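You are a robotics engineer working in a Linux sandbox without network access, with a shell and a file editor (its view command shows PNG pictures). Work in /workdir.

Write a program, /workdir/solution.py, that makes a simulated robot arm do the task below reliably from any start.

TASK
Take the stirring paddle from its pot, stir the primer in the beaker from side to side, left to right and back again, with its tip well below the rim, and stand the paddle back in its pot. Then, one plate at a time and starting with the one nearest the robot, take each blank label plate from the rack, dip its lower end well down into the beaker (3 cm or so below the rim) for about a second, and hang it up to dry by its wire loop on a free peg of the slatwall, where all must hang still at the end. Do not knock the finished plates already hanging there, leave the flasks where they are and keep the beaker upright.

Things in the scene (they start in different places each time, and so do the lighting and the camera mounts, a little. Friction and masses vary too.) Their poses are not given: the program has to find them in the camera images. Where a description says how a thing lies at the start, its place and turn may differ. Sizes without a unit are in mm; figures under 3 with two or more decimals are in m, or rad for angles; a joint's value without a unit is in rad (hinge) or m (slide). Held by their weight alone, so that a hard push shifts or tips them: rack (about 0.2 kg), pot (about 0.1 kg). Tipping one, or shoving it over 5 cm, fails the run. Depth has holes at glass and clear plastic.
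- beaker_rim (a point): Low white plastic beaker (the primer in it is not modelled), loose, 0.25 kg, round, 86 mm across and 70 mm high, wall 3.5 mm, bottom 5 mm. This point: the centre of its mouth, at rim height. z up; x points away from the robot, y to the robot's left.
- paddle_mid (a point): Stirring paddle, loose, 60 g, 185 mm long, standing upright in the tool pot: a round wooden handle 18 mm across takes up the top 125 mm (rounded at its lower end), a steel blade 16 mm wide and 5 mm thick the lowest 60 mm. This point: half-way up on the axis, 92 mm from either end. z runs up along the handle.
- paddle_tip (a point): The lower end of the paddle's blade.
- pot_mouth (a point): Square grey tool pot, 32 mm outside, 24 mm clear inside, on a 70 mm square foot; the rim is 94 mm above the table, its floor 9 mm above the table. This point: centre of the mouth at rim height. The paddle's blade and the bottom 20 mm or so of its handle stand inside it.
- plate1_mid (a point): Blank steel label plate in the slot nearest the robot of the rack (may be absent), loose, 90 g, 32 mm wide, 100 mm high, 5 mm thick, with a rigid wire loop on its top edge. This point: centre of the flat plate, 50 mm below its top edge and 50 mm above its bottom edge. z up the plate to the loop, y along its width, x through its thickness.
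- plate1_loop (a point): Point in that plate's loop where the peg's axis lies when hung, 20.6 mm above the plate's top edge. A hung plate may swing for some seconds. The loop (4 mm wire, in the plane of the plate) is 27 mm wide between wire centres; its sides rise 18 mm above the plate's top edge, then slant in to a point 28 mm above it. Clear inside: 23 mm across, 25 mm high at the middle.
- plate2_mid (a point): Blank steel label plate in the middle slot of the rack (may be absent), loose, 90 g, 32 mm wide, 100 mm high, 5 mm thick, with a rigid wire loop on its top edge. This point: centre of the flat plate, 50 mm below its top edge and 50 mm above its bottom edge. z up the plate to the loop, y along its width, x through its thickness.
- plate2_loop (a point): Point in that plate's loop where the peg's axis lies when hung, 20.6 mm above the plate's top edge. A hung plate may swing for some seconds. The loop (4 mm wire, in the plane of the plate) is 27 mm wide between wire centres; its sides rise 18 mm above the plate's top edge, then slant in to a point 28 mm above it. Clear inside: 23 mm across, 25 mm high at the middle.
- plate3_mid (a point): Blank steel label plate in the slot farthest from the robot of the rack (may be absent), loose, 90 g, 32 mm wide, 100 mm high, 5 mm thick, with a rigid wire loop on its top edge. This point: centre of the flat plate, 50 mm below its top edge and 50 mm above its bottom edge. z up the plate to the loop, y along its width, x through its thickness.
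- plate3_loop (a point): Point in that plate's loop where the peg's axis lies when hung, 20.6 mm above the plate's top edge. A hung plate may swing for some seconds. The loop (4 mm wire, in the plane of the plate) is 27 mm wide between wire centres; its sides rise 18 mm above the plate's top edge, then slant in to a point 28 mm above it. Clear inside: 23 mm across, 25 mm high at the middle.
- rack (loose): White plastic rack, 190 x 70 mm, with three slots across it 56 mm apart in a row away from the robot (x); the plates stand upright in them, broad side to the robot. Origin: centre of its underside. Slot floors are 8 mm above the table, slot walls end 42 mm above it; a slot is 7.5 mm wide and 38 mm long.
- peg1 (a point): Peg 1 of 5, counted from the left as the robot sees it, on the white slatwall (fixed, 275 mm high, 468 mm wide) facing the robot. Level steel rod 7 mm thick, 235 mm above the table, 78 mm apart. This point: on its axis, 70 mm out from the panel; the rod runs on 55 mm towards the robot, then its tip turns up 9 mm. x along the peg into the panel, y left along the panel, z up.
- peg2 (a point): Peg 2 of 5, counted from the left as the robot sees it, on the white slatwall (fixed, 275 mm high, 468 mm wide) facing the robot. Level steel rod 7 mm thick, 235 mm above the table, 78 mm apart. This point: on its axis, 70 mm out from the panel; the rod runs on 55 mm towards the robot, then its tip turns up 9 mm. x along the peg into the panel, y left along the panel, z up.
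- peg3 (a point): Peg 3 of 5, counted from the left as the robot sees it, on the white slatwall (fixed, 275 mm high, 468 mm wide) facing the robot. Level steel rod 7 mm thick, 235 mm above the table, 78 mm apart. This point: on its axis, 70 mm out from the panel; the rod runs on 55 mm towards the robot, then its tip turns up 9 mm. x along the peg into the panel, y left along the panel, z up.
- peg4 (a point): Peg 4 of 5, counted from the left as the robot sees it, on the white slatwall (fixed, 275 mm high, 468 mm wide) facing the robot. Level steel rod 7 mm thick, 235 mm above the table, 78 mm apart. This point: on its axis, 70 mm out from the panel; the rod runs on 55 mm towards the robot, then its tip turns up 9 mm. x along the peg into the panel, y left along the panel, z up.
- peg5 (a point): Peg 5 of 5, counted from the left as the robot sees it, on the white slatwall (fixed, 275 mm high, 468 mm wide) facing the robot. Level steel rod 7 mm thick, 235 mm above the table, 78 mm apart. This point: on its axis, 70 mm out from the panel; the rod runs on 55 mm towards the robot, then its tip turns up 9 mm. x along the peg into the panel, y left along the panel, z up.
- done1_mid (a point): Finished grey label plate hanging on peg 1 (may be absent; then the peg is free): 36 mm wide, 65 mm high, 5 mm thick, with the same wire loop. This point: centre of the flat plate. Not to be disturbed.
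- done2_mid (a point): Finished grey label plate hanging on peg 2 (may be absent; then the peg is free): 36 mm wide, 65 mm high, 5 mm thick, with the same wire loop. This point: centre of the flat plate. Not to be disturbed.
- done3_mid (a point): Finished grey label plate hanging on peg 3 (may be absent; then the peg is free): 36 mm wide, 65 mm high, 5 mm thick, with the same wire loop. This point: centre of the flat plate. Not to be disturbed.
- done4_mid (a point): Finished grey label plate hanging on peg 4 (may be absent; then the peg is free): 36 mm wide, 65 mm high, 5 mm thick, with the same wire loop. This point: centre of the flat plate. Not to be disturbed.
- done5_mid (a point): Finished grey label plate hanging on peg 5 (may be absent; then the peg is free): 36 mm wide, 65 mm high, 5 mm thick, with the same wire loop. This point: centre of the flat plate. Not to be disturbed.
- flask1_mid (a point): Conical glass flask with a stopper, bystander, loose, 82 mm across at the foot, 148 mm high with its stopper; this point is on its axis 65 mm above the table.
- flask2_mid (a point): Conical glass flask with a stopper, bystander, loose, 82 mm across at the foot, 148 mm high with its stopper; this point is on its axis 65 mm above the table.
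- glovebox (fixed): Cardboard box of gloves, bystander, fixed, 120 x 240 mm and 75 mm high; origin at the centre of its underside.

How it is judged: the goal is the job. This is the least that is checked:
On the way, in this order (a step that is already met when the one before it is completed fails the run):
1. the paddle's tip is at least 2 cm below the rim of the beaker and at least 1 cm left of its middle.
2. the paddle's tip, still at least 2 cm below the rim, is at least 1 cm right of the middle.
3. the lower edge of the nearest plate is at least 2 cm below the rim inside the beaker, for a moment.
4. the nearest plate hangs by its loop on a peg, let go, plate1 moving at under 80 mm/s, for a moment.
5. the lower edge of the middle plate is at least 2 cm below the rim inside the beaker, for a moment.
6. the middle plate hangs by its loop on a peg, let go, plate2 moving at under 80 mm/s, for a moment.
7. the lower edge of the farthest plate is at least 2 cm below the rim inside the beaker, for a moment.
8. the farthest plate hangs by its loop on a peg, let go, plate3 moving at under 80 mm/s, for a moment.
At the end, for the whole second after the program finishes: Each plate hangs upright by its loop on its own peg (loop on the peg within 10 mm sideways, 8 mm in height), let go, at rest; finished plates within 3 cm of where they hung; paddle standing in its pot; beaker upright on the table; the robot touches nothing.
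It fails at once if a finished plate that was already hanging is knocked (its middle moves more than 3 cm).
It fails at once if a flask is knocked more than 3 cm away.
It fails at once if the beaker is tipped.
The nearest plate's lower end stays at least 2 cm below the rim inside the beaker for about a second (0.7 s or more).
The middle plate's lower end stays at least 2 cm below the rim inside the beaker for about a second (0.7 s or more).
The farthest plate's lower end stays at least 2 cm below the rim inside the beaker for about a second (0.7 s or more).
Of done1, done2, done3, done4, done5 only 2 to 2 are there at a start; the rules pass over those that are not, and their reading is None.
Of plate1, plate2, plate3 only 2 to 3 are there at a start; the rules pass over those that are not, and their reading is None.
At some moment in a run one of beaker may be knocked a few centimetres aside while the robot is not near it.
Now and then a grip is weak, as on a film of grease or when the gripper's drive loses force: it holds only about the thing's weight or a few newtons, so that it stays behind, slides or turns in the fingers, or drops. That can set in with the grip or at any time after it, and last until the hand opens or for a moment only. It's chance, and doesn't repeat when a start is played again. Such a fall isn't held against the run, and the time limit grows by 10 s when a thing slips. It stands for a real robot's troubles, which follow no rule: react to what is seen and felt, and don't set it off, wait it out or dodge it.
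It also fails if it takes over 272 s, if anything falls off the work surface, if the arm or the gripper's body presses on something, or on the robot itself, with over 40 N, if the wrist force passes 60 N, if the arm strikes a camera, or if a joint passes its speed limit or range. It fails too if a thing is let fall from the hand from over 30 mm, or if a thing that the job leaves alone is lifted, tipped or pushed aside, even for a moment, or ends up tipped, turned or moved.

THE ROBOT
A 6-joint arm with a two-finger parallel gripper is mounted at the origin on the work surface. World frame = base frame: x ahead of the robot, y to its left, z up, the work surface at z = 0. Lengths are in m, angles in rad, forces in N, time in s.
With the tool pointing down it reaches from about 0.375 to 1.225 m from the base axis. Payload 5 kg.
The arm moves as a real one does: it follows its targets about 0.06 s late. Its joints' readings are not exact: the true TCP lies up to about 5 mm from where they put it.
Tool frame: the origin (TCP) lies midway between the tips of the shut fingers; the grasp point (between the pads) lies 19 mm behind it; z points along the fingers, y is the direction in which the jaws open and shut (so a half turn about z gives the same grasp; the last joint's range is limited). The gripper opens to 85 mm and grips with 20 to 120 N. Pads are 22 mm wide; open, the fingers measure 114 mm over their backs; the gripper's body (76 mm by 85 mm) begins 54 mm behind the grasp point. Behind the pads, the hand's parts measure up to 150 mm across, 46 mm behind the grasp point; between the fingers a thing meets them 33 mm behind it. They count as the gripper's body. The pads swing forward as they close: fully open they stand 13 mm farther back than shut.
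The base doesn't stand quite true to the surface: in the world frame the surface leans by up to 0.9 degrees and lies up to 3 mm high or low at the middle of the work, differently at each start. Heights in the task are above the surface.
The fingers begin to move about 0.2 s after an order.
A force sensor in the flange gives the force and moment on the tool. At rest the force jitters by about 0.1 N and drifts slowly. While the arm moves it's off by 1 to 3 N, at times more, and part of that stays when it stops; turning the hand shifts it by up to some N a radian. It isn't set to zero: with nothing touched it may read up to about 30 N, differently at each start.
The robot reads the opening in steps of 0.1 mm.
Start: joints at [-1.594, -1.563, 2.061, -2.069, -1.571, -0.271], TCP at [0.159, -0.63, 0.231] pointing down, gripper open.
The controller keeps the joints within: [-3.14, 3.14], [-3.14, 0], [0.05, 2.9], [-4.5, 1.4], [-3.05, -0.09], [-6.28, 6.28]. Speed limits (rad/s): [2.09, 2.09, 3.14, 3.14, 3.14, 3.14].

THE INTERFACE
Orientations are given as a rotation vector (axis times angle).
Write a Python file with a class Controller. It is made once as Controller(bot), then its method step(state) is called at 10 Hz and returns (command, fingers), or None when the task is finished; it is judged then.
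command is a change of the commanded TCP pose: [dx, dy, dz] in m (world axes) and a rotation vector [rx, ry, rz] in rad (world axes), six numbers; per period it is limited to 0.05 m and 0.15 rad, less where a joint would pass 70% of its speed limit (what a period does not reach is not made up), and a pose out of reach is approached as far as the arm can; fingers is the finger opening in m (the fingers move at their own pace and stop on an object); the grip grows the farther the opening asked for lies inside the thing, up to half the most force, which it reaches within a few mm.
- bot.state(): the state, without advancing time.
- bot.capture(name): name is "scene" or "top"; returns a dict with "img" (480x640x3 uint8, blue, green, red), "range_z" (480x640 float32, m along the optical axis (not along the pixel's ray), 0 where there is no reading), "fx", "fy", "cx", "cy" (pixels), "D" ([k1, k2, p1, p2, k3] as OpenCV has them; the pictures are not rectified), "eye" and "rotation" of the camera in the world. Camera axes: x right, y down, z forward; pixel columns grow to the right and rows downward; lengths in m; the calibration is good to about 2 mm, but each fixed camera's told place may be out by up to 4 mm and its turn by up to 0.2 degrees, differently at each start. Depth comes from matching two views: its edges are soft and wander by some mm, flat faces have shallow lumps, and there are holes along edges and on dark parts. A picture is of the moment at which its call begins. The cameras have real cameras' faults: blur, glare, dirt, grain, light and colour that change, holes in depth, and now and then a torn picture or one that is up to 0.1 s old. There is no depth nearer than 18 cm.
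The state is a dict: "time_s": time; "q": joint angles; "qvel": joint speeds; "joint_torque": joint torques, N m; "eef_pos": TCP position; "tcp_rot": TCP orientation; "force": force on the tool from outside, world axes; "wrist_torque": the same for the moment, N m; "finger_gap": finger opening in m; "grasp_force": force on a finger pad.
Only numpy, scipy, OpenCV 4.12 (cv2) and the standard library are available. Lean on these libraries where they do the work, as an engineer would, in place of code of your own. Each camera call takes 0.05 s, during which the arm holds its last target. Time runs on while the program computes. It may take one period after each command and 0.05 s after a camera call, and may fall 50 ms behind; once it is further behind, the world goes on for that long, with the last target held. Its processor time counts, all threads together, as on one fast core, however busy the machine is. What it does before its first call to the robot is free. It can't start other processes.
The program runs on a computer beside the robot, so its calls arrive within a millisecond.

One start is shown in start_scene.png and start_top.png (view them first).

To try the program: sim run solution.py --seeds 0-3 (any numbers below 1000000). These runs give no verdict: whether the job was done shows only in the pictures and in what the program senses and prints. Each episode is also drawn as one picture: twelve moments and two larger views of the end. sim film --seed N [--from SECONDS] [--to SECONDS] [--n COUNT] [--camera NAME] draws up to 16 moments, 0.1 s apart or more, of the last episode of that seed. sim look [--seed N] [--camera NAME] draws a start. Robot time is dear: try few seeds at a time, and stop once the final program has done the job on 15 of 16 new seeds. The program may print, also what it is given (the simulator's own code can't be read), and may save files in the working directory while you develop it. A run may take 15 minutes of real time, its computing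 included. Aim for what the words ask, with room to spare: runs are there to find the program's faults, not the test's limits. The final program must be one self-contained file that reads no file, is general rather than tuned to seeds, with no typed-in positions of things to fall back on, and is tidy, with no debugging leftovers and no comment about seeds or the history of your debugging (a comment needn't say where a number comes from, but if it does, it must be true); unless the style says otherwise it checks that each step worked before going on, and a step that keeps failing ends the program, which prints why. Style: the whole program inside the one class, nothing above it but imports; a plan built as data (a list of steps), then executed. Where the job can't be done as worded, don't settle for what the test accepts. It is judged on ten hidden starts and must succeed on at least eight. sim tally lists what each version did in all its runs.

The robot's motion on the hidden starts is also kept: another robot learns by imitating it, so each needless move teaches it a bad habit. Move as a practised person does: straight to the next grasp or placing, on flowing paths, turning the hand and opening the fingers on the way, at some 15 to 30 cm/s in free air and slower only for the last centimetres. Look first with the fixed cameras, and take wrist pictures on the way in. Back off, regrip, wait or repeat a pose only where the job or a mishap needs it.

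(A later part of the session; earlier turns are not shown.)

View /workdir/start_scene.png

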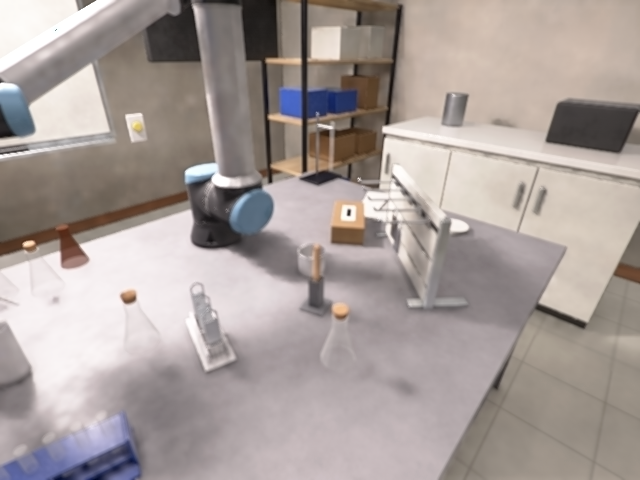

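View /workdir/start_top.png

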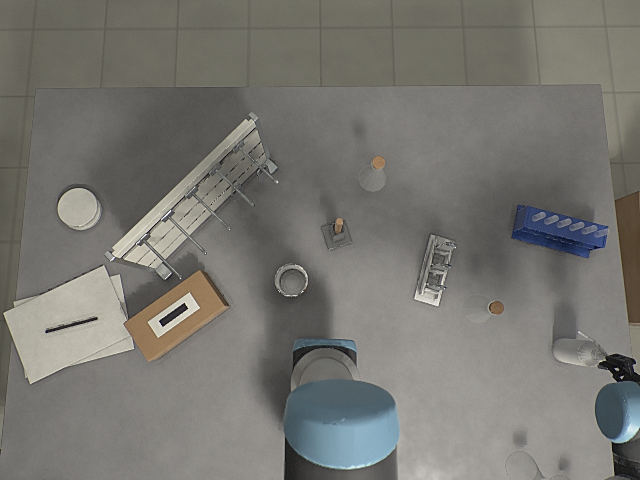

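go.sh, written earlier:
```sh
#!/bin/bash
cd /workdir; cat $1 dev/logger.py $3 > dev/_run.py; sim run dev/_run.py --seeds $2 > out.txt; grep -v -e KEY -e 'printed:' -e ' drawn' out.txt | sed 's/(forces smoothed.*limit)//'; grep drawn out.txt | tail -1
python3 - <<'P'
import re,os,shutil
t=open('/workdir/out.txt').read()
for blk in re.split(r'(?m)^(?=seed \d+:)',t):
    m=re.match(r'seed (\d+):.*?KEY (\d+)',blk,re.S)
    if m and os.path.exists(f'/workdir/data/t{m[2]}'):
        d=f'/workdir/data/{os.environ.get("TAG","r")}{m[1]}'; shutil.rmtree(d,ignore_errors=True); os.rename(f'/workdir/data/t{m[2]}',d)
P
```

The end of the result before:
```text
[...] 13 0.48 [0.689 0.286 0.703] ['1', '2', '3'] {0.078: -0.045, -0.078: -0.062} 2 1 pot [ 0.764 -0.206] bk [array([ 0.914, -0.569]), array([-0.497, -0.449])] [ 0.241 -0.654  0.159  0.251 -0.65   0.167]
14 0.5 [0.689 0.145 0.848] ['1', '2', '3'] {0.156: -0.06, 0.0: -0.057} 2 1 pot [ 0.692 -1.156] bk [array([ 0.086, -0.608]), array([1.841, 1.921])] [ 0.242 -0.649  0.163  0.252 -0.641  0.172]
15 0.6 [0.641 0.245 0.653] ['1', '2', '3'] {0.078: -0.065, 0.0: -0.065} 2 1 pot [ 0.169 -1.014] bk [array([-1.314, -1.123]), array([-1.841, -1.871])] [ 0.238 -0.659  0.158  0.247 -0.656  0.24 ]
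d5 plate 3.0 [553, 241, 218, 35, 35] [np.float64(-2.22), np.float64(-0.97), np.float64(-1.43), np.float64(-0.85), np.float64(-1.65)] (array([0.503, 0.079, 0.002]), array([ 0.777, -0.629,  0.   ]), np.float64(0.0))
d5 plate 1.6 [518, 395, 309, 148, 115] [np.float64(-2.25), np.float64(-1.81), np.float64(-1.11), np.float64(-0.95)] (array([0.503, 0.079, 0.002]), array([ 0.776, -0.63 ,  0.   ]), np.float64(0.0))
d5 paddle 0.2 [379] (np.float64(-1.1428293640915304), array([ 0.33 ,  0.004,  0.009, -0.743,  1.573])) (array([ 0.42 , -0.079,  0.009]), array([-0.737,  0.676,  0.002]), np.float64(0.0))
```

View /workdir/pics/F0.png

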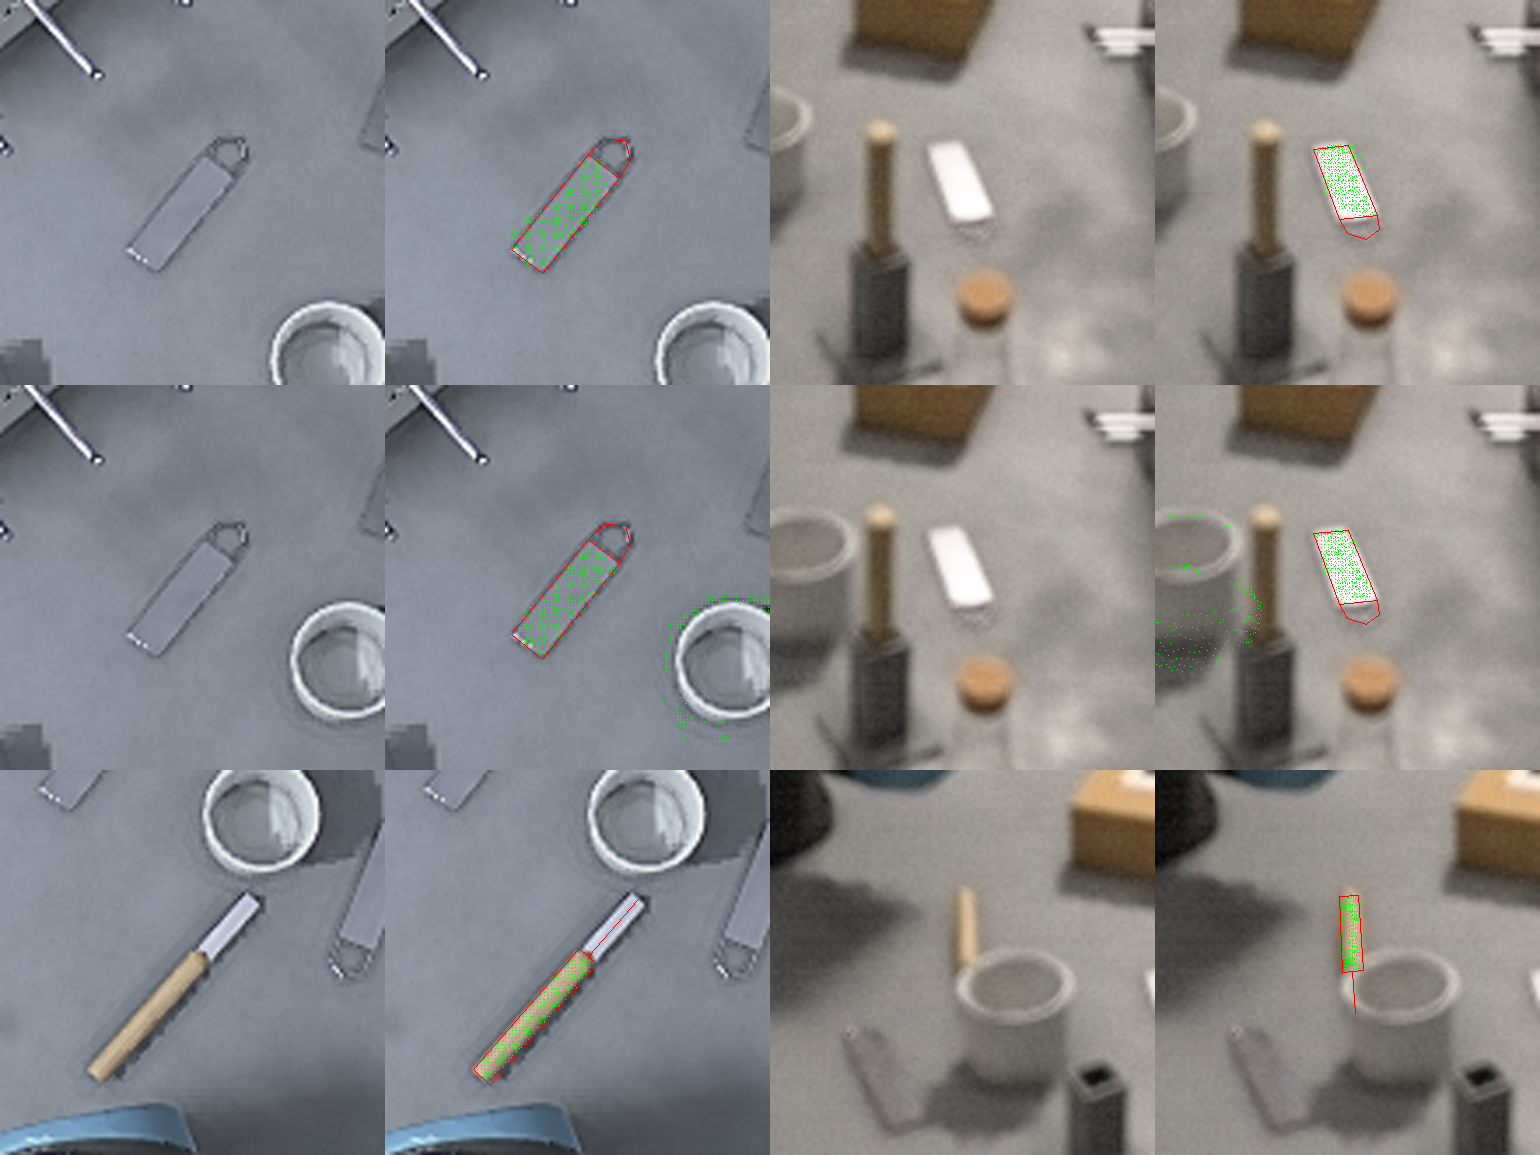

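```bash
cd /workdir; cat > /tmp/e.py <<'E'
import sys; sys.path.insert(0,'/workdir/dev')
from ed import *
rep("""        self.beaker = self.fit_edges(top, self.shade(top), self.circle(0.043, self.BEAKER_RIM),
                                     self.find_beaker(views), (0.008, 0.008, 0))
""","""        self.beaker = self.fit_rim(top, self.find_beaker(views))
""")
meth('track_beaker','''
    def fit_rim(self, top, guess):
        """Refine the beaker's place on its rim, unless the arm is in the way."""
        rim = np.vstack([self.circle(radius, self.BEAKER_RIM) for radius in (0.0388, 0.0437)])
        if np.mean(self.behind(top, self.apply(guess, rim)) < -0.05) > 0.3:
            return guess
        return self.fit_edges(top, self.shade(top), rim, guess, (0.008, 0.008, 0))

    def track_beaker(self, views):
        """Look for the beaker again; returns whether it has moved."""
        beaker = self.find_beaker(views, self.beaker)
        if np.linalg.norm((beaker - self.beaker)[:3, 3]) < 0.012:
            return False
        self.beaker = self.fit_rim(views[0], beaker) if views[0]["name"] == "top" else beaker
        return True
''')
rep("""            self.way_out = end_at(high)
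            yield from self.move(end_at(0.05), 0.06)
""","""            self.way_out = end_at(high)
            if thing.kind == "paddle":
                yield from self.sight_paddle()
                yield from self.move(end_at(self.BEAKER_RIM + 0.015), 0.1)
            yield from self.move(end_at(0.045), 0.07)
""")
rep("if holder is self.pot and thing.unsure:","if thing is self.paddle and thing.unsure:")
E
python3 /tmp/e.py; python3 dev/off.py | sed 's/.*pot/pot/' | cut -c1-100
cat > dev/x_dbg.py <<'E'


_L1 = Controller
class Controller(_L1):
    def p(self,*a): print('   [%.1f]'%self.state['time_s'],*[np.round(x,1) if isinstance(x,(np.ndarray,float)) else x for x in a])
    def calibrate(self,top):
        o=self.offset; super().calibrate(top); self.p('cal',self.offset*1000,'' if o is not self.offset else 'REJECTED')
    def track_beaker(self,views):
        b=self.beaker; d=(self.find_beaker(views,b)-b)[:2,3]*1000; r=super().track_beaker(views)
        if r or np.linalg.norm(d)>6 or not d.any(): self.p('beaker',len(views),d,r)
        return r
    def let_go(self,place):
        th=self.held; d=(np.linalg.inv(place)@self.pose@th.grip)[:3,3]*1000
        self.p('let go',th.name,th.peg and str(th.peg),d,'F',self.felt(np.median(list(self.forces)[:4],0))@place[:3,:3])
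        yield from super().let_go(place)
    def is_at(self,views,thing,pose,play=0.):
        r=super().is_at(views,thing,pose,play)
        if self.state['time_s']>2: self.p('is_at',thing.name,'%.2f'%r)
        return r
    def check_grip(self,strict=True):
        w=self.held is not None and self.grip_is_weak()
        if w and not getattr(self,'_w',False): self.p('WEAK',self.held.name,self.state['grasp_force'],self.state['finger_gap']*1000)
        self._w=w; super().check_grip(strict)
    def choose_grasp(self,thing,gap):
        g,t=super().choose_grasp(thing,gap)
        if g[2,2]>-.99 or thing.fallen: self.p('grasp',thing.name,'tilt',np.degrees(np.arccos(-g[2,2])),'in obj',(np.linalg.inv(thing.pose)@g)[:3,3]*1000,'phi',np.degrees(np.arccos(-g[:3,2]@thing.pose[:3,2])),t)
        return g,t
    def renew_grip(self,thing):
        g=thing.grip; yield from super().renew_grip(thing); self.p('renewed',(np.linalg.inv(g)@thing.grip)[:3,3]*1000)
    def sight_paddle(self):
        g=self.paddle.grip; self.note('sight',self.pose,g); yield from super().sight_paddle(); d=np.linalg.inv(g)@self.paddle.grip; self.p('sighted',d[:3,3]*1000,np.degrees(self.angle(d,np.eye(4))))
    def _found(self,kind,views,spot,pose):
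        self._f.write(_pk.dumps(('note','fallen',self._n-16,self.state['time_s'],(kind,spot,[t.pose for t in [self.paddle]+self.plates],dict(self.hanging),[t.peg for t in [self.paddle]+self.plates]))))
        self.p('found',kind,*(() if pose is None else (pose[:3,3]*1000,pose[:3,2]*100))); return pose
    def find_plate(self,views,spot): return self._found('plate',views,spot,super().find_plate(views,spot))
    def find_paddle(self,views,spot): return self._found('paddle',views,spot,super().find_paddle(views,spot))
E
cat > dev/x_swing.py <<'E'


_L2 = Controller
class Controller(_L2):
    def finish(self,t):
        park=self.frame(.5,-.25,.33)@self.DOWN
        for _ in self.travel(self.UP,[([self.raised(park,-.005),park],self.FAST)]): yield
        self.note('swing',t.pose)
        for i in range(45):
            self.bot.capture('top'); yield
E
cat dev/x_dbg.py dev/x_swing.py > /tmp/x.py; dev/go.sh solution.py 6-9 /tmp/x.py
```

```text
pot [0.701 0.58 ] bk [array([2.187, 0.393]), array([0.387, 0.294])] [ 0.245 -0.652  0.161  0.254 -0.
pot [ 0.052 -0.245] bk [array([ 3.077, -2.507]), array([ 4.698, -3.625])] [ 0.247 -0.644  0.155  0.2
pot [2.473 0.949] bk [array([1.034, 0.981]), array([-0.382, -0.376])] [ 0.239 -0.659  0.16   0.259 -
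pot [-0.258  0.496] bk [array([1.077, 0.263]), array([1.773, 1.047])] [ 0.239 -0.66   0.16   0.25  -
pot [ 0.876 -0.203] bk [array([2.225, 1.079]), array([-0.063, -0.085])] [ 0.239 -0.649  0.159  0.249
pot [0.653 0.271] bk [array([-0.631, -1.796]), array([-0.544, -0.464])] [ 0.238 -0.661  0.164  0.25 
pot [-0.05  -0.789] bk [array([3.435, 1.098]), array([2.591, 1.62 ])] [ 0.241 -0.656  0.163  0.252 -
pot [1.984 0.308] bk [array([0.051, 1.209]), array([-1.6  , -1.286])] [ 0.238 -0.658  0.163  0.249 -
pot [ 5.148 -2.34 ] bk [array([ 3.668, -0.283]), array([1.589, 1.353])] [ 0.24  -0.657  0.158  0.249
pot [-0.117  0.547] bk [array([-0.053,  1.44 ]), array([-2.463, -1.875])] [ 0.243 -0.653  0.161  0.2
pot [0.308 0.476] bk [array([ 4.137, -0.509]), array([5.361, 4.508])] [ 0.404 -0.452  0.151  0.414 -
pot [ 0.562 -1.298] bk [array([-0.173,  2.185]), array([-1.572, -1.04 ])] [ 0.244 -0.652  0.156  0.2
pot [ 0.61  -0.663] bk [array([-1.176,  2.97 ]), array([-0.054, -0.02 ])] [ 0.239 -0.656  0.158  0.2
pot [ 0.764 -0.206] bk [array([ 0.664, -0.569]), array([-0.611, -0.544])] [ 0.241 -0.654  0.159  0.2
pot [ 0.692 -1.156] bk [array([-0.164, -0.358]), array([1.795, 1.92 ])] [ 0.242 -0.649  0.163  0.252
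pot [ 0.169 -1.014] bk [array([-1.064,  2.877]), array([0.311, 0.239])] [ 0.238 -0.659  0.158  0.247
seed 6: stopped at 0.00 s: the program stopped with an error, or used up its computing time (0.0 s)
  peaks : {'wrist_N': 0.0, 'joint_speed': 0.0}
    Traceback (most recent call last):
      File "/workdir/dev/_run.py", line 1212, in step
        self._f.write(_pk.dumps(('tick',state,self.pose.copy(),self.opening)))
        ^^^^^^^
    AttributeError: 'Controller' object has no attribute '_f'. Did you mean: '_n'?
seed 7: stopped at 0.00 s: the program stopped with an error, or used up its computing time (0.0 s)
  peaks : {'wrist_N': 0.0, 'joint_speed': 0.0}
    Traceback (most recent call last):
      File "/workdir/dev/_run.py", line 1212, in step
        self._f.write(_pk.dumps(('tick',state,self.pose.copy(),self.opening)))
        ^^^^^^^
    AttributeError: 'Controller' object has no attribute '_f'. Did you mean: '_n'?
seed 8: stopped at 0.00 s: the program stopped with an error, or used up its computing time (0.0 s)
  peaks : {'wrist_N': 0.0, 'joint_speed': 0.0}
    Traceback (most recent call last):
      File "/workdir/dev/_run.py", line 1212, in step
        self._f.write(_pk.dumps(('tick',state,self.pose.copy(),self.opening)))
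        ^^^^^^^
    AttributeError: 'Controller' object has no attribute '_f'. Did you mean: '_n'?
seed 9: stopped at 0.00 s: the program stopped with an error, or used up its computing time (0.0 s)
  peaks : {'wrist_N': 0.0, 'joint_speed': 0.0}
    Traceback (most recent call last):
      File "/workdir/dev/_run.py", line 1212, in step
        self._f.write(_pk.dumps(('tick',state,self.pose.copy(),self.opening)))
        ^^^^^^^
    AttributeError: 'Controller' object has no attribute '_f'. Did you mean: '_n'?
4 run
```

```bash
cd /workdir; cat > /tmp/e.py <<'E'
import sys; sys.path.insert(0,'/workdir/dev')
from ed import *
rep("""        self.sent = self.table @ self.pose
        yield
        self.mounts = {}""","        self.mounts = {}")
rep("""taken pegs in sight")
""","""taken pegs in sight")
        yield
""")
rep("""        self.opening = self.state["finger_gap"]
""","""        self.sent = self.pose           # the same as last sent to the robot, in the world frame
        self.opening = self.state["finger_gap"]
""")
E
python3 /tmp/e.py; dev/go.sh solution.py 6-9 /tmp/x.py
```

```text
seed 6: ran (43.8 s, 0.1 s of it while the program computed)
  peaks : {'wrist_N': 15.92, 'joint_speed': 0.31}
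       [4.0] cal [-1.5 -0.2 -4. ] 
       [12.3] let go paddle None [-0. -0.  1.] F [-1.5  0.5 15.3]
       [12.7] is_at paddle 0.90
       [14.2] cal [ 1.8 -0.1 -4. ] 
       [15.2] beaker 2 [ 1.6 35.2] True
       [18.4] cal [-3.5 -0.1 -4. ] 
       [22.1] let go plate 2 0.0 [ 0.  -0.   1.6] F [-1.9  9.2 15.6]
       [22.5] is_at plate 2 0.76
       [25.1] cal [-1.  -0.5 -4. ] 
       [29.4] cal [-3.3  0.1 -4. ] 
       [32.5] let go plate 3 0.078 [ 0.  -0.   1.3] F [-1.2  6.3 13.8]
       [32.9] is_at plate 3 0.64
    job done
seed 7: ran (54.71 s, 0.11 s of it while the program computed)
  peaks : {'wrist_N': 14.34, 'joint_speed': 0.29}
       [4.0] cal [-0.6 -1.  -1.6] 
       [12.0] let go paddle None [-0. -0.  1.] F [-0.7  1.7 15.7]
       [12.4] is_at paddle 0.90
       [14.1] cal [-0.2 -0.9 -1.6] 
       [15.0] beaker 2 [-54.   15.8] True
       [17.9] cal [-1.8 -1.  -1.6] 
       [21.6] let go plate 1 0.0 [-0.   0.   0.4] F [-0.1 -2.9  5.5]
       [22.0] is_at plate 1 0.70
       [24.5] cal [-0.3 -0.6 -1.6] 
       [28.4] cal [-1.8 -1.  -1.6] 
       [31.8] let go plate 2 0.078 [-0.   0.  -0.1] F [-2.4 -0.1 13.6]
       [32.2] is_at plate 2 0.38
       [34.8] cal [-0.4 -0.3 -1.6] 
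       [35.9] WEAK plate 3 4.9 31.9
    35.9 s, dip plate 3: the grip has gone weak
       [40.3] cal [-1.8 -1.  -1.6] 
       [43.7] let go plate 3 -0.078 [ 0.  0. -0.] F [ 0.7 -0.5  2.5]
       [44.1] is_at plate 3 0.80
    job done
seed 8: ran (44.43 s, 0.13 s of it while the program computed)
  peaks : {'wrist_N': 14.64, 'joint_speed': 0.31}
       [0.7] grasp paddle tilt 30.0 in obj [  4.8   8.2 145.5] phi 30.0 False
       [4.6] cal [-3.7 -5.3 -0.7] 
       [12.6] let go paddle None [-0.  0.  1.] F [-2.1  0.6 16.2]
       [13.0] is_at paddle 0.90
       [15.3] cal [-1.  -0.9 -0.7] 
       [19.3] cal [-1.2 -1.  -0.7] 
       [23.2] let go plate 1 -0.156 [ 0.  -0.   0.9] F [ 0.5 -3.9  8.2]
       [23.6] is_at plate 1 0.82
       [26.0] cal [-0.9 -0.8 -0.7] 
       [26.9] beaker 2 [23.6 34.9] True
       [30.2] cal [-1.2 -1.2 -0.7] 
       [33.4] let go plate 3 0.0 [0.  0.  0.1] F [ 0.5 -1.2  3.7]
       [33.8] is_at plate 3 0.69
    job done
seed 9: ran (59.05 s, 0.15 s of it while the program computed)
  peaks : {'wrist_N': 16.05, 'joint_speed': 0.29}
       [3.9] cal [ 5.   1.1 -0. ] 
       [5.0] WEAK paddle 6.1 17.8
    5.0 s, stir paddle: the grip has gone weak
       [13.7] let go paddle None [ 0.  -0.   1.3] F [-1.1  1.1 17.3]
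       [14.1] is_at paddle 0.90
       [15.9] cal [ 5.   1.1 -0. ] REJECTED
       [20.4] cal [ 2.7 -1.1 -0. ] 
       [24.1] let go plate 1 0.078 [ 0.  -0.  -0.5] F [-1.  -3.8  9. ]
       [24.6] is_at plate 1 0.62
       [27.8] cal [ 2.7 -1.1 -0. ] REJECTED
       [32.3] cal [ 4.5  0.1 -0. ] 
       [35.6] let go plate 2 0.0 [ 0.  -0.  -0.1] F [ 0.3 -1.2  2.5]
       [36.0] is_at plate 2 0.82
       [39.2] cal [ 5.8  4.1 -0. ] 
       [43.8] cal [ 4.5  0.3 -0. ] 
       [47.4] let go plate 3 0.156 [ 0.   0.  -1.1] F [-0.  -2.3  5.9]
       [47.8] is_at plate 3 0.79
    job done
4 run
seed 9 drawn, picture: /workdir/pics/film_30_9.png
```

View /workdir/pics/film_30_8.png

```bash
cd /workdir; cat > dev/t9.py <<'E'
from t8 import *
ims=[];caps=[]
for d in sys.argv[1:]:
    L,N=rec.read(d); b=PB(d); c=Controller(b); list(c.survey(None))
    tag,i,t,a=[n for n in N if n[0]=='swing'][0]; rb=rec.Bot(d)
    fr=[rb.get(k) for k in range(i,i+45)]; top=c.before[0]
    u,v,_=c.project(top,c.apply(a[0],(0,0,.04))); u,v=int(u),int(v)
    G=np.array([cv2.GaussianBlur(np.log(f[2]['img'].mean(2).astype('f4')+10),(0,0),.8) for f in fr])[:,v-16:v+16,u-16:u+16]
    G-=G.mean((1,2),keepdims=True); m=G[-15:].mean(0)
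    w=np.zeros((32,32),'f4'); q=c.project(top,c.apply(a[0],[(0,-.02,-.005),(0,.02,-.005),(0,.02,.06),(0,-.02,.06)])); cv2.fillPoly(w,[(np.c_[q[0]-u+16,q[1]-v+16]).astype('i4')],1); w=cv2.dilate(w,np.ones((3,3)))>0
    gy,gx=np.gradient(m); A=np.c_[gx[w],gy[w],m[w],np.ones(w.sum())]
    sh=np.array([np.linalg.lstsq(A,(g-m)[w],rcond=None)[0][:2] for g in G])*2.5
    print(d,'t0',round(t,1),'mm rms per 1.2s',[np.round(np.sqrt((sh[k:k+8]**2).mean(0)),2).tolist() for k in range(0,40,8)])
    ims.append(np.hstack([cv2.resize(f[2]['img'][v-22:v+22,u-22:u+22],(176,176),interpolation=cv2.INTER_CUBIC) for f in fr[:10]]))
cv2.imwrite('/workdir/pics/A.png',np.vstack(ims))
E
python3 dev/t9.py r6 r7 r8 r9; cp pics/A.png pics/B.png; python3 dev/plot.py r7
```

View /workdir/pics/A.png

View /workdir/pics/B.png

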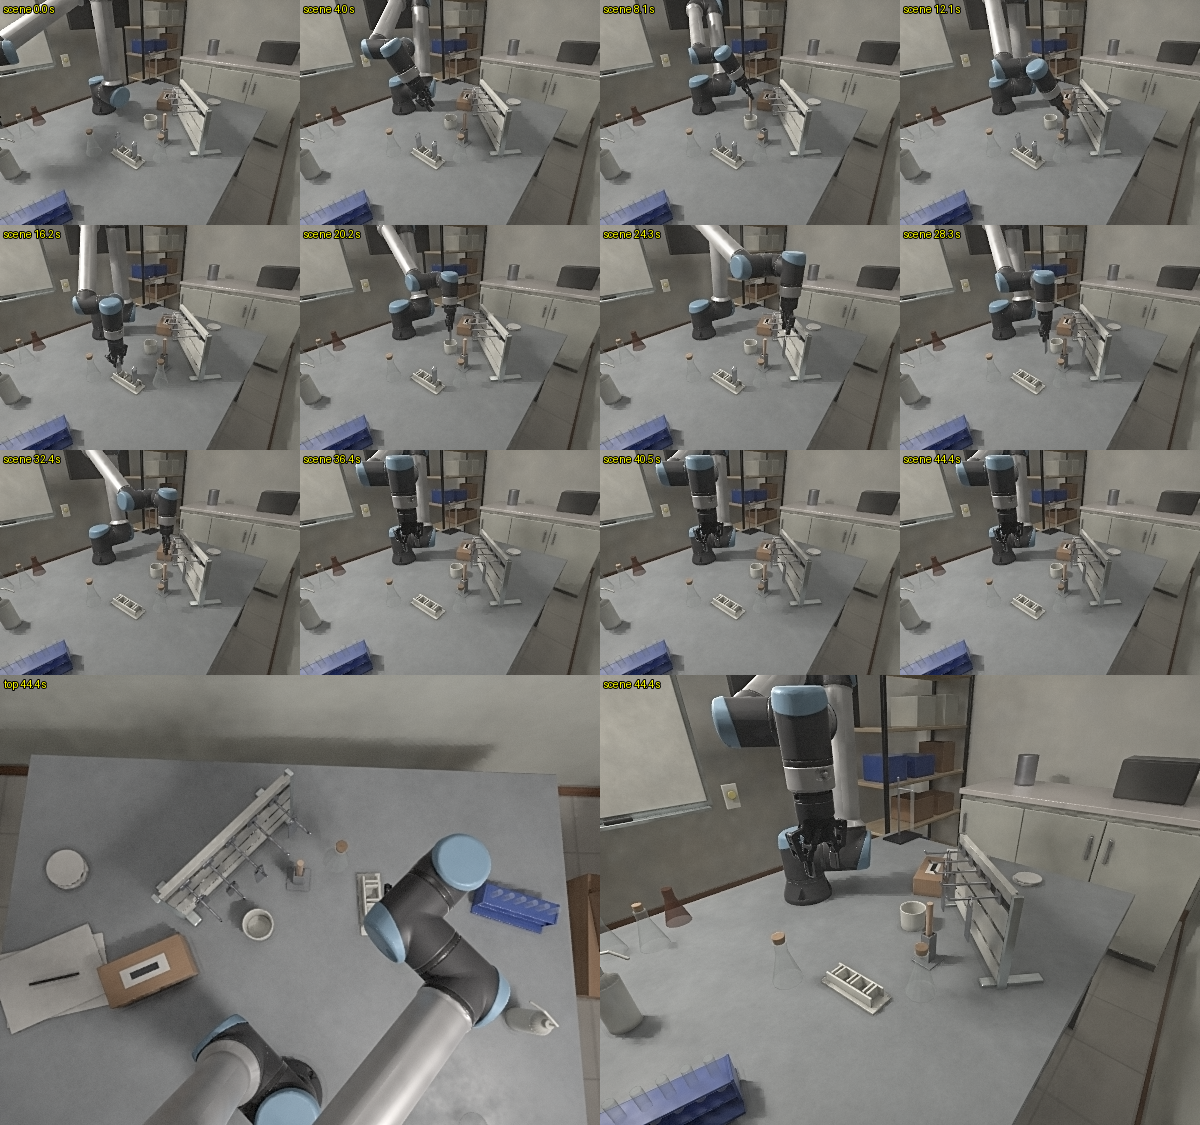

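```text
r6 t0 35.8 mm rms per 1.2s [[0.18, 0.29], [0.33, 0.38], [0.3, 0.29], [0.35, 0.23], [0.36, 0.32]]
r7 t0 46.7 mm rms per 1.2s [[0.04, 0.05], [0.05, 0.05], [0.02, 0.03], [0.03, 0.04], [0.03, 0.04]]
r8 t0 36.4 mm rms per 1.2s [[0.08, 0.12], [0.09, 0.11], [0.09, 0.1], [0.07, 0.11], [0.08, 0.12]]
r9 t0 51.0 mm rms per 1.2s [[0.06, 0.08], [0.08, 0.09], [0.08, 0.05], [0.14, 0.09], [0.11, 0.09]]
```

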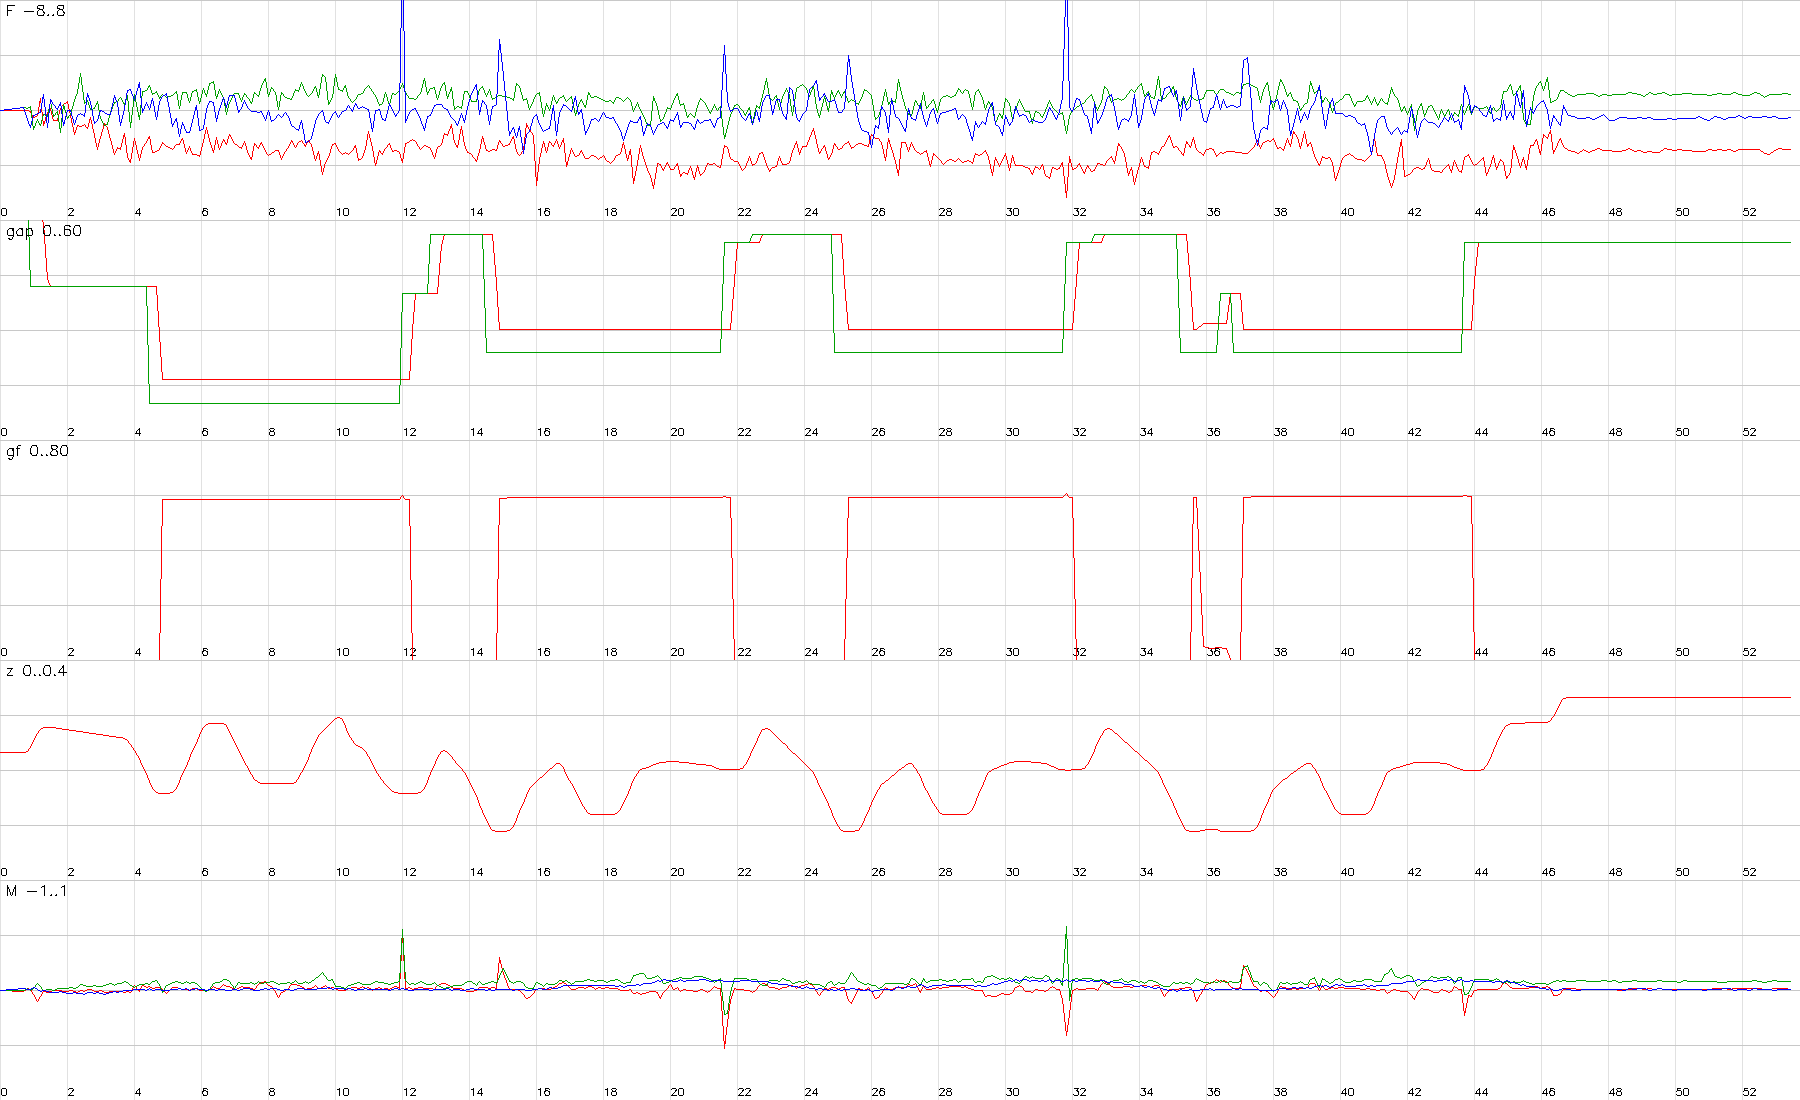

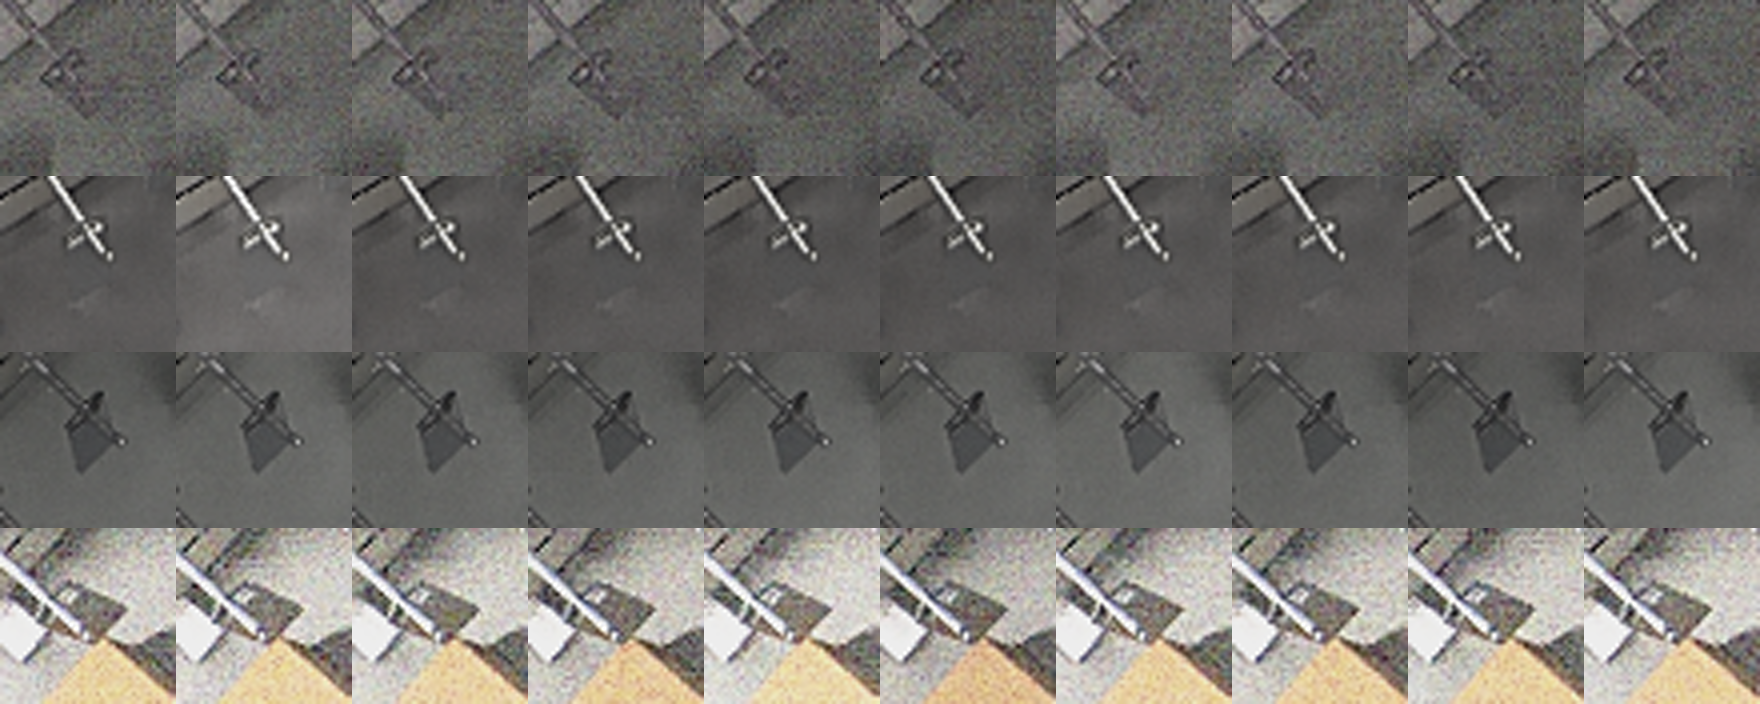

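```bash
cd /workdir; cat > /tmp/e.py <<'E'
import sys; sys.path.insert(0,'/workdir/dev')
from ed import *
meth('calibrate','''
    def hand_offset(self, top):
        """Where the top camera sees the blue cap of the wrist, less where the joints put it; None if unclear."""
        wrist = self.wrist(self.shifted(self.tcp(), -self.applied)[None])[0]
        ring = self.circle(1, 0, 6).reshape(-1, 3)
        cap = self.apply(wrist, np.vstack([radius * ring + (x, 0, z) + radius * slope * ring[:, :1] * self.UP
                                           for radius, x, z, slope in self.CAP_RINGS]))
        lid = self.apply(wrist, np.vstack([radius * ring for radius in (0.008, 0.016, 0.024)]) + (0, 0, 0.0528))
        u, v, _ = self.project(top, lid)
        heights = ndimage.map_coordinates(self.cloud(top)[..., 2], [v, u], order=0, cval=np.nan) - lid[:, 2]
        if wrist[2, 2] < 0.8 or np.mean(np.abs(heights) < 0.03) < 0.5:
            return None
        hull = cv2.convexHull(np.c_[self.project(top, cap)[:2]].astype(np.float32), returnPoints=False).ravel()
        edges, blue = self.outline(cap[hull]), top["img"][..., 0] - top["img"][..., 2]
        pose = self.fit_edges(top, blue, edges, self.frame(0, 0, np.nanmedian(heights)), (0.012, 0.012, 0))
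        return pose[:3, 3] if np.median(self.contrast(top, self.slopes(blue), edges, pose[None])) > 8 else None

    def calibrate(self, top):
        """With the arm at rest: correct the belief about where the hand is, without moving it."""
        offset = self.hand_offset(top)
        if offset is not None and np.linalg.norm(offset) < 0.014:
            self.pose = self.shifted(self.pose, offset - self.applied)
            self.offset, self.applied = offset, offset.copy()
''')
meth('on_level','')
rep("        self.calibrated = False\n","")
rep("""    DIP_DEPTH,""","""    # The wrist's cap as the hull of three slanted rings: radius, x and z of the centre, slope.
    CAP_RINGS = ((0.0415, -0.0015, 0.0523, -0.12), (0.0464, 0, 0.0368, -0.12), (0.0464, 0, 0.0247, -0.38))
    DIP_DEPTH,""")
s=open(P).read()
a=s.index("    # The wrist's cap as"); b=s.index("    DIP_DEPTH,"); c=s.index("\n",b)+1
open(P,'w').write(s[:a]+s[b:c]+s[a:b]+s[c:])
meth('take','''
    def take(self, thing):
        if self.held is thing:
            return
        gap = thing.width + (0.03 if thing.fallen else 0.024)
        grasp, on_table = self.choose_grasp(thing, gap)
        way_in = [grasp @ self.frame(0, 0, -0.06), self.raised(grasp, 0.006) if on_table else grasp]
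        aimed = self.offset.any() or grasp[2, 2] > -0.99
        for leg, left in self.travel(grasp[:3, 2], [(way_in, 0.06 if thing.fallen else self.NEAR)], thing, gap):
            if leg == "route":
                self.opening = gap
            if leg == "in" and not aimed:
                # The hand is going straight down, so a late picture spoils only the height.
                aimed, offset = True, self.hand_offset(self.look("top"))
                self.offset = self.offset if offset is None else offset * (1, 1, 0)
            if left == 1 and not on_table:
                self.opening = thing.width - 0.008
            yield
        if on_table:
            yield from self.probe(0.016)
            swing = self.pad_retreat(gap) - self.pad_retreat(thing.width)
            yield from self.move(self.raised(self.pose @ self.frame(0, 0, -swing), 0.0003), self.SLOW)
        yield from self.close_on(thing)
        top = self.look("top")
        self.calibrate(top)
        self.track_beaker([top, self.look("scene")])
        thing.grip = self.between_jaws(np.linalg.inv(self.pose) @ thing.pose)
        thing.unsure = thing.fallen
        self.way_out = self.lift_out(thing)
''')
rep("""        self.track_beaker([self.look("top"), self.look("scene")])
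        towards""","        towards")
rep("""    def has_hold(self):""",'''    def between_jaws(self, grip):
        """Closing jaws bring a thing's axis into the plane midway between them."""
        axis = grip[:3, 2] * (1, 0, 1) / np.hypot(grip[0, 2], grip[2, 2])
        across = np.array([0, np.copysign(1, grip[1, 1]), 0])
        centred = self.frame(grip[0, 3], 0, grip[2, 3])
        centred[:3, :3] = np.c_[np.cross(across, axis), across, axis]
        return centred

    def has_hold(self):''')
rep("""            self.track_beaker(views)
""","""            self.calibrate(top)
            self.track_beaker(views)
""")
rep("""            self.way_out = None
            views = top, _""","""            self.way_out = None
            yield from self.wait(2)
            views = top, _""")
rep("self.probe(0.014, 2.0)","self.probe(0.014)")
rep("0.035, 0.015      # speeds","0.035, 0.012      # speeds")
E
python3 /tmp/e.py; cat > dev/t10.py <<'E'
from t8 import *
for d in sys.argv[1:]:
    L,N=rec.read(d); b=PB(d); c=Controller(b); list(c.survey(None)); rb=rec.Bot(d); out=[]
    for i in range(10,60):
        try: k=rb.get(i)
        except FileNotFoundError: break
        if k[0]!='top' or (N and i>N[0][2]): continue
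        b.set(i,1); c.state=k[1]; t=time.process_time(); o=c.hand_offset(c.look('top'))
        out.append('%.0f%s %s'%(k[1]['time_s'],'m' if abs(k[1]['qvel']).max()>.03 else 'r',None if o is None else np.round(o*1000,1)))
    print(d,round(time.process_time()-t,3),' | '.join(out))
E
python3 dev/t10.py r6 r7 r8 r9
cat > dev/x_inj.py <<'E'


_L3 = Controller
class Controller(_L3):
    """opens the fingers for a moment, once per run, some time into a carry"""
    def step(self,state):
        r=super().step(state)
        if r is None or not self._key: return r
        if not hasattr(self,'_inj'):
            g=np.random.default_rng(int(self._key[-6:])+SALT); self._inj=[int(g.choice(WHICH)),g.uniform(*WHEN),0]; self._t=0; self._drop=0
        if self.held is not None and self.held is ([self.paddle]+self.plates)[self._inj[0]] and not self._inj[2]:
            self._t+=.1
            if self._t>self._inj[1]: self._inj[2]=1; self._drop=3; self._g=self.held.width+.001; self.p('INJECT',self.held.name,self.pose[:3,3]*1000)
        if self._drop: self._drop-=1; return r[0],self._g
        return r
E
(cat dev/x_dbg.py; echo "SALT=0;WHICH=[0,1];WHEN=(1,4.5)"; cat dev/x_inj.py) > /tmp/x.py; TAG=i dev/go.sh solution.py 10-11 /tmp/x.py
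```

```text
r6 0.06 4m [-1.  -0.2 -4.2] | 5r [-1.2  0.  -4.5] | 14m [0.5 1.  1.9] | 15r [-1.2 -0.8 -4.3] | 18r [-3.  -0.2 -3.8] | 25m [-0.8 -0.5 -3.5] | 26r [-0.8 -0.8 -5.2] | 29r [-3.   0.  -3.9] | 36m [-0.5 -0.5 -3.4] | 36r [-0.2 -1.2 -3.5] | 36r [ 0.  -1.5 -3.8] | 36r [-0.2 -1.  -3.2] | 36r [ 0.  -1.2 -3.6] | 36r [ 0.  -1.2 -3.6] | 37r [-0.2 -1.  -3.1] | 37r [-0.2 -1.2 -3.4] | 37r [ 0.  -1.2 -3.6]
r7 0.036 4m [-1.2 -1.2 -1.6] | 5r [-1.8 -0.8 -0.9] | 14m [-0.8 -1.  -1.6] | 15r [-1.2 -0.5 -0.5] | 18r [-2.8 -1.5  0.3] | 24m [-1.  -0.5 -0.9] | 25r [-1.2 -0.8 -1.3] | 28r [-2.8 -1.5  0.5] | 35m [-1.5 -0.2 -0.5] | 36r [-1.8 -0.2 -0.3] | 37r [-1.5 -0.5 -0.8] | 40r [-2.8 -1.5  0.3] | 47m [-0.5 -1.  -1.5] | 47r [-0.2 -1.2 -1.6] | 47r [-0.2 -1.2 -2. ] | 47r [-0.5 -1.  -1.4] | 47r [-0.5 -1.  -1.3] | 47r [-0.5 -1.  -1.4] | 48r [-0.2 -1.2 -1.6] | 48r [-0.2 -1.2 -1.7] | 48r [-0.2 -1.5 -2.1] | 48r [-0.5 -1.2 -1.4] | 48r [-0.2 -1.2 -1.7] | 48r [-0.5 -1.2 -1.4]
r8 0.049 5m [-4.2 -5.  -0.5] | 6r [-1.  -1.  -1.7] | 15m [-0.2 -0.5 -1.7] | 16r [-0.5 -0.5 -2.5] | 19r [-0.8 -0.5 -2.8] | 26m [ 0.  -0.8 -2.5] | 27r [ 0.  -1.  -3.6] | 30r [-0.5 -0.8 -3.5] | 36m [ 0.5 -0.8 -2.7] | 37r [ 0.5 -0.8 -2.5] | 37r [ 0.5 -0.8 -2.5] | 37r [ 0.5 -0.8 -2.4] | 37r [ 0.5 -0.8 -2.6] | 37r [ 0.5 -0.8 -2.5] | 37r [ 0.5 -0.8 -2.3] | 37r [ 0.5 -0.8 -2.6] | 38r [ 0.5 -0.8 -2.7] | 38r [ 0.5 -0.8 -2.5]
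r9 0.032 4m [5.  1.2 0.2] | 5r [4.2 1.8 1.5] | 6r [4.5 1.8 0.7] | 16m [4.2 2.  0.6] | 17r [ 4.2  3.3 -0.2] | 20r None | 28m [5.  7.2 4.3] | 29r [ 4.2  2.  -0.4] | 32r [4.  1.2 1.1] | 39m [4.5 5.8 4.1] | 40r [ 4.5  2.3 -0.7] | 44r [3.8 1.8 1. ] | 51m [ 5.3  0.8 -2.2] | 51r [ 5.3  0.8 -0.5] | 51r [ 5.3  1.  -0.3] | 51r [ 5.   0.8 -0.4] | 52r [ 5.3  0.8 -0.4] | 52r [ 5.3  0.5 -0.4] | 52r [ 5.3  0.8 -0.3] | 52r [ 5.3  0.8 -0.2] | 52r [5.3 1.  0. ] | 52r [ 5.   1.  -0.1] | 52r [ 5.   1.  -0.2] | 53r [ 5.3  0.8 -0.6] | 53r [ 5.3  0.8 -0.4] | 53r [ 5.3  1.  -0.1] | 53r [ 5.3  1.  -0.7] | 53r [ 5.3  1.  -0.5] | 53r [ 5.3  0.8 -0.4]
seed 10: ran (33.05 s, 0.7 s of it while the program computed)
  peaks : {'wrist_N': 13.01, 'joint_speed': 0.25}
       [4.9] cal [ 0.  -1.2 -0. ] 
       [11.9] let go paddle None [0.  0.  0.5] F [-1.   1.1  6.5]
       [12.3] is_at paddle 0.90
       [15.0] cal [-0.8 -1.2 -1.5] 
       [15.2] WEAK plate 2 13.0 31.6
    15.2 s, dip plate 2: the grip has gone weak
       [17.7] INJECT plate 2 [ 465.4 -145.4  187.9]
       [18.0] WEAK plate 2 0.0 33.0
    18.3 s, dip plate 2: the plate 2 has slipped out
       [21.6] cal [-0.8 -2.5 -1.1] 
       [21.6] found plate [ 478.4 -124.1    2.5] [-3.7 99.9 -0. ]
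       [21.6] grasp plate 2 tilt 15.0 in obj [ 0.3  0.  45.1] phi 75.0 True
       [29.1] cal [-1.2  0.5  0.8] 
       [29.1] beaker 2 [-21.1 172.5] True
    29.1 s, dip plate 2: no room to lower the plate 2
    30.2 s, dip plate 2: no room to lower the plate 2
       [30.6] WEAK plate 2 12.3 31.3
    31.4 s, dip plate 2: no room to lower the plate 2
    31.8 s, dip plate 2: no room to lower the plate 2
    stopping: 'dip plate 2' failed 6 times
seed 11: ran (39.28 s, 0.08 s of it while the program computed)
  peaks : {'wrist_N': 28.84, 'joint_speed': 0.25}
       [5.0] cal [-4.8  0.2 -1. ] 
       [7.9] INJECT paddle [424.4  56.  170. ]
       [8.2] WEAK paddle 0.0 19.0
       [11.2] sighted [-20.3  -0.  -28.1] 11.3
       [12.5] sighted [11.2 -0.   0.2] 3.6
    14.5 s, stand paddle: touched something (19 N)
       [15.8] sighted [-6.8 -0.   1.2] 5.2
       [16.7] sighted [26.3 -0.   6.3] 19.7
    19.8 s, stand paddle: touched something (19 N)
       [21.1] sighted [-22.1   0.    2.4] 16.3
       [22.8] sighted [-5.2 -0.   0.6] 2.1
    24.6 s, stand paddle: touched something (12 N)
       [25.9] sighted [ 2.5 -0.  -0.5] 0.0
       [26.5] sighted [ 6.5 -0.   0.2] 4.7
    28.5 s, stand paddle: touched something (10 N)
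       [29.8] sighted [-7.4  0.   0.5] 5.2
       [30.7] sighted [ 6.5 -0.  -0. ] 4.7
    32.8 s, stand paddle: touched something (31 N)
       [34.1] sighted [-6.3  0.   0.8] 4.5
       [34.9] sighted [26.7 -0.   5.2] 19.7
    38.0 s, stand paddle: touched something (19 N)
    stopping: 'stand paddle' failed 6 times
2 run
seed 11 drawn, picture: /workdir/pics/film_32_11.png
```

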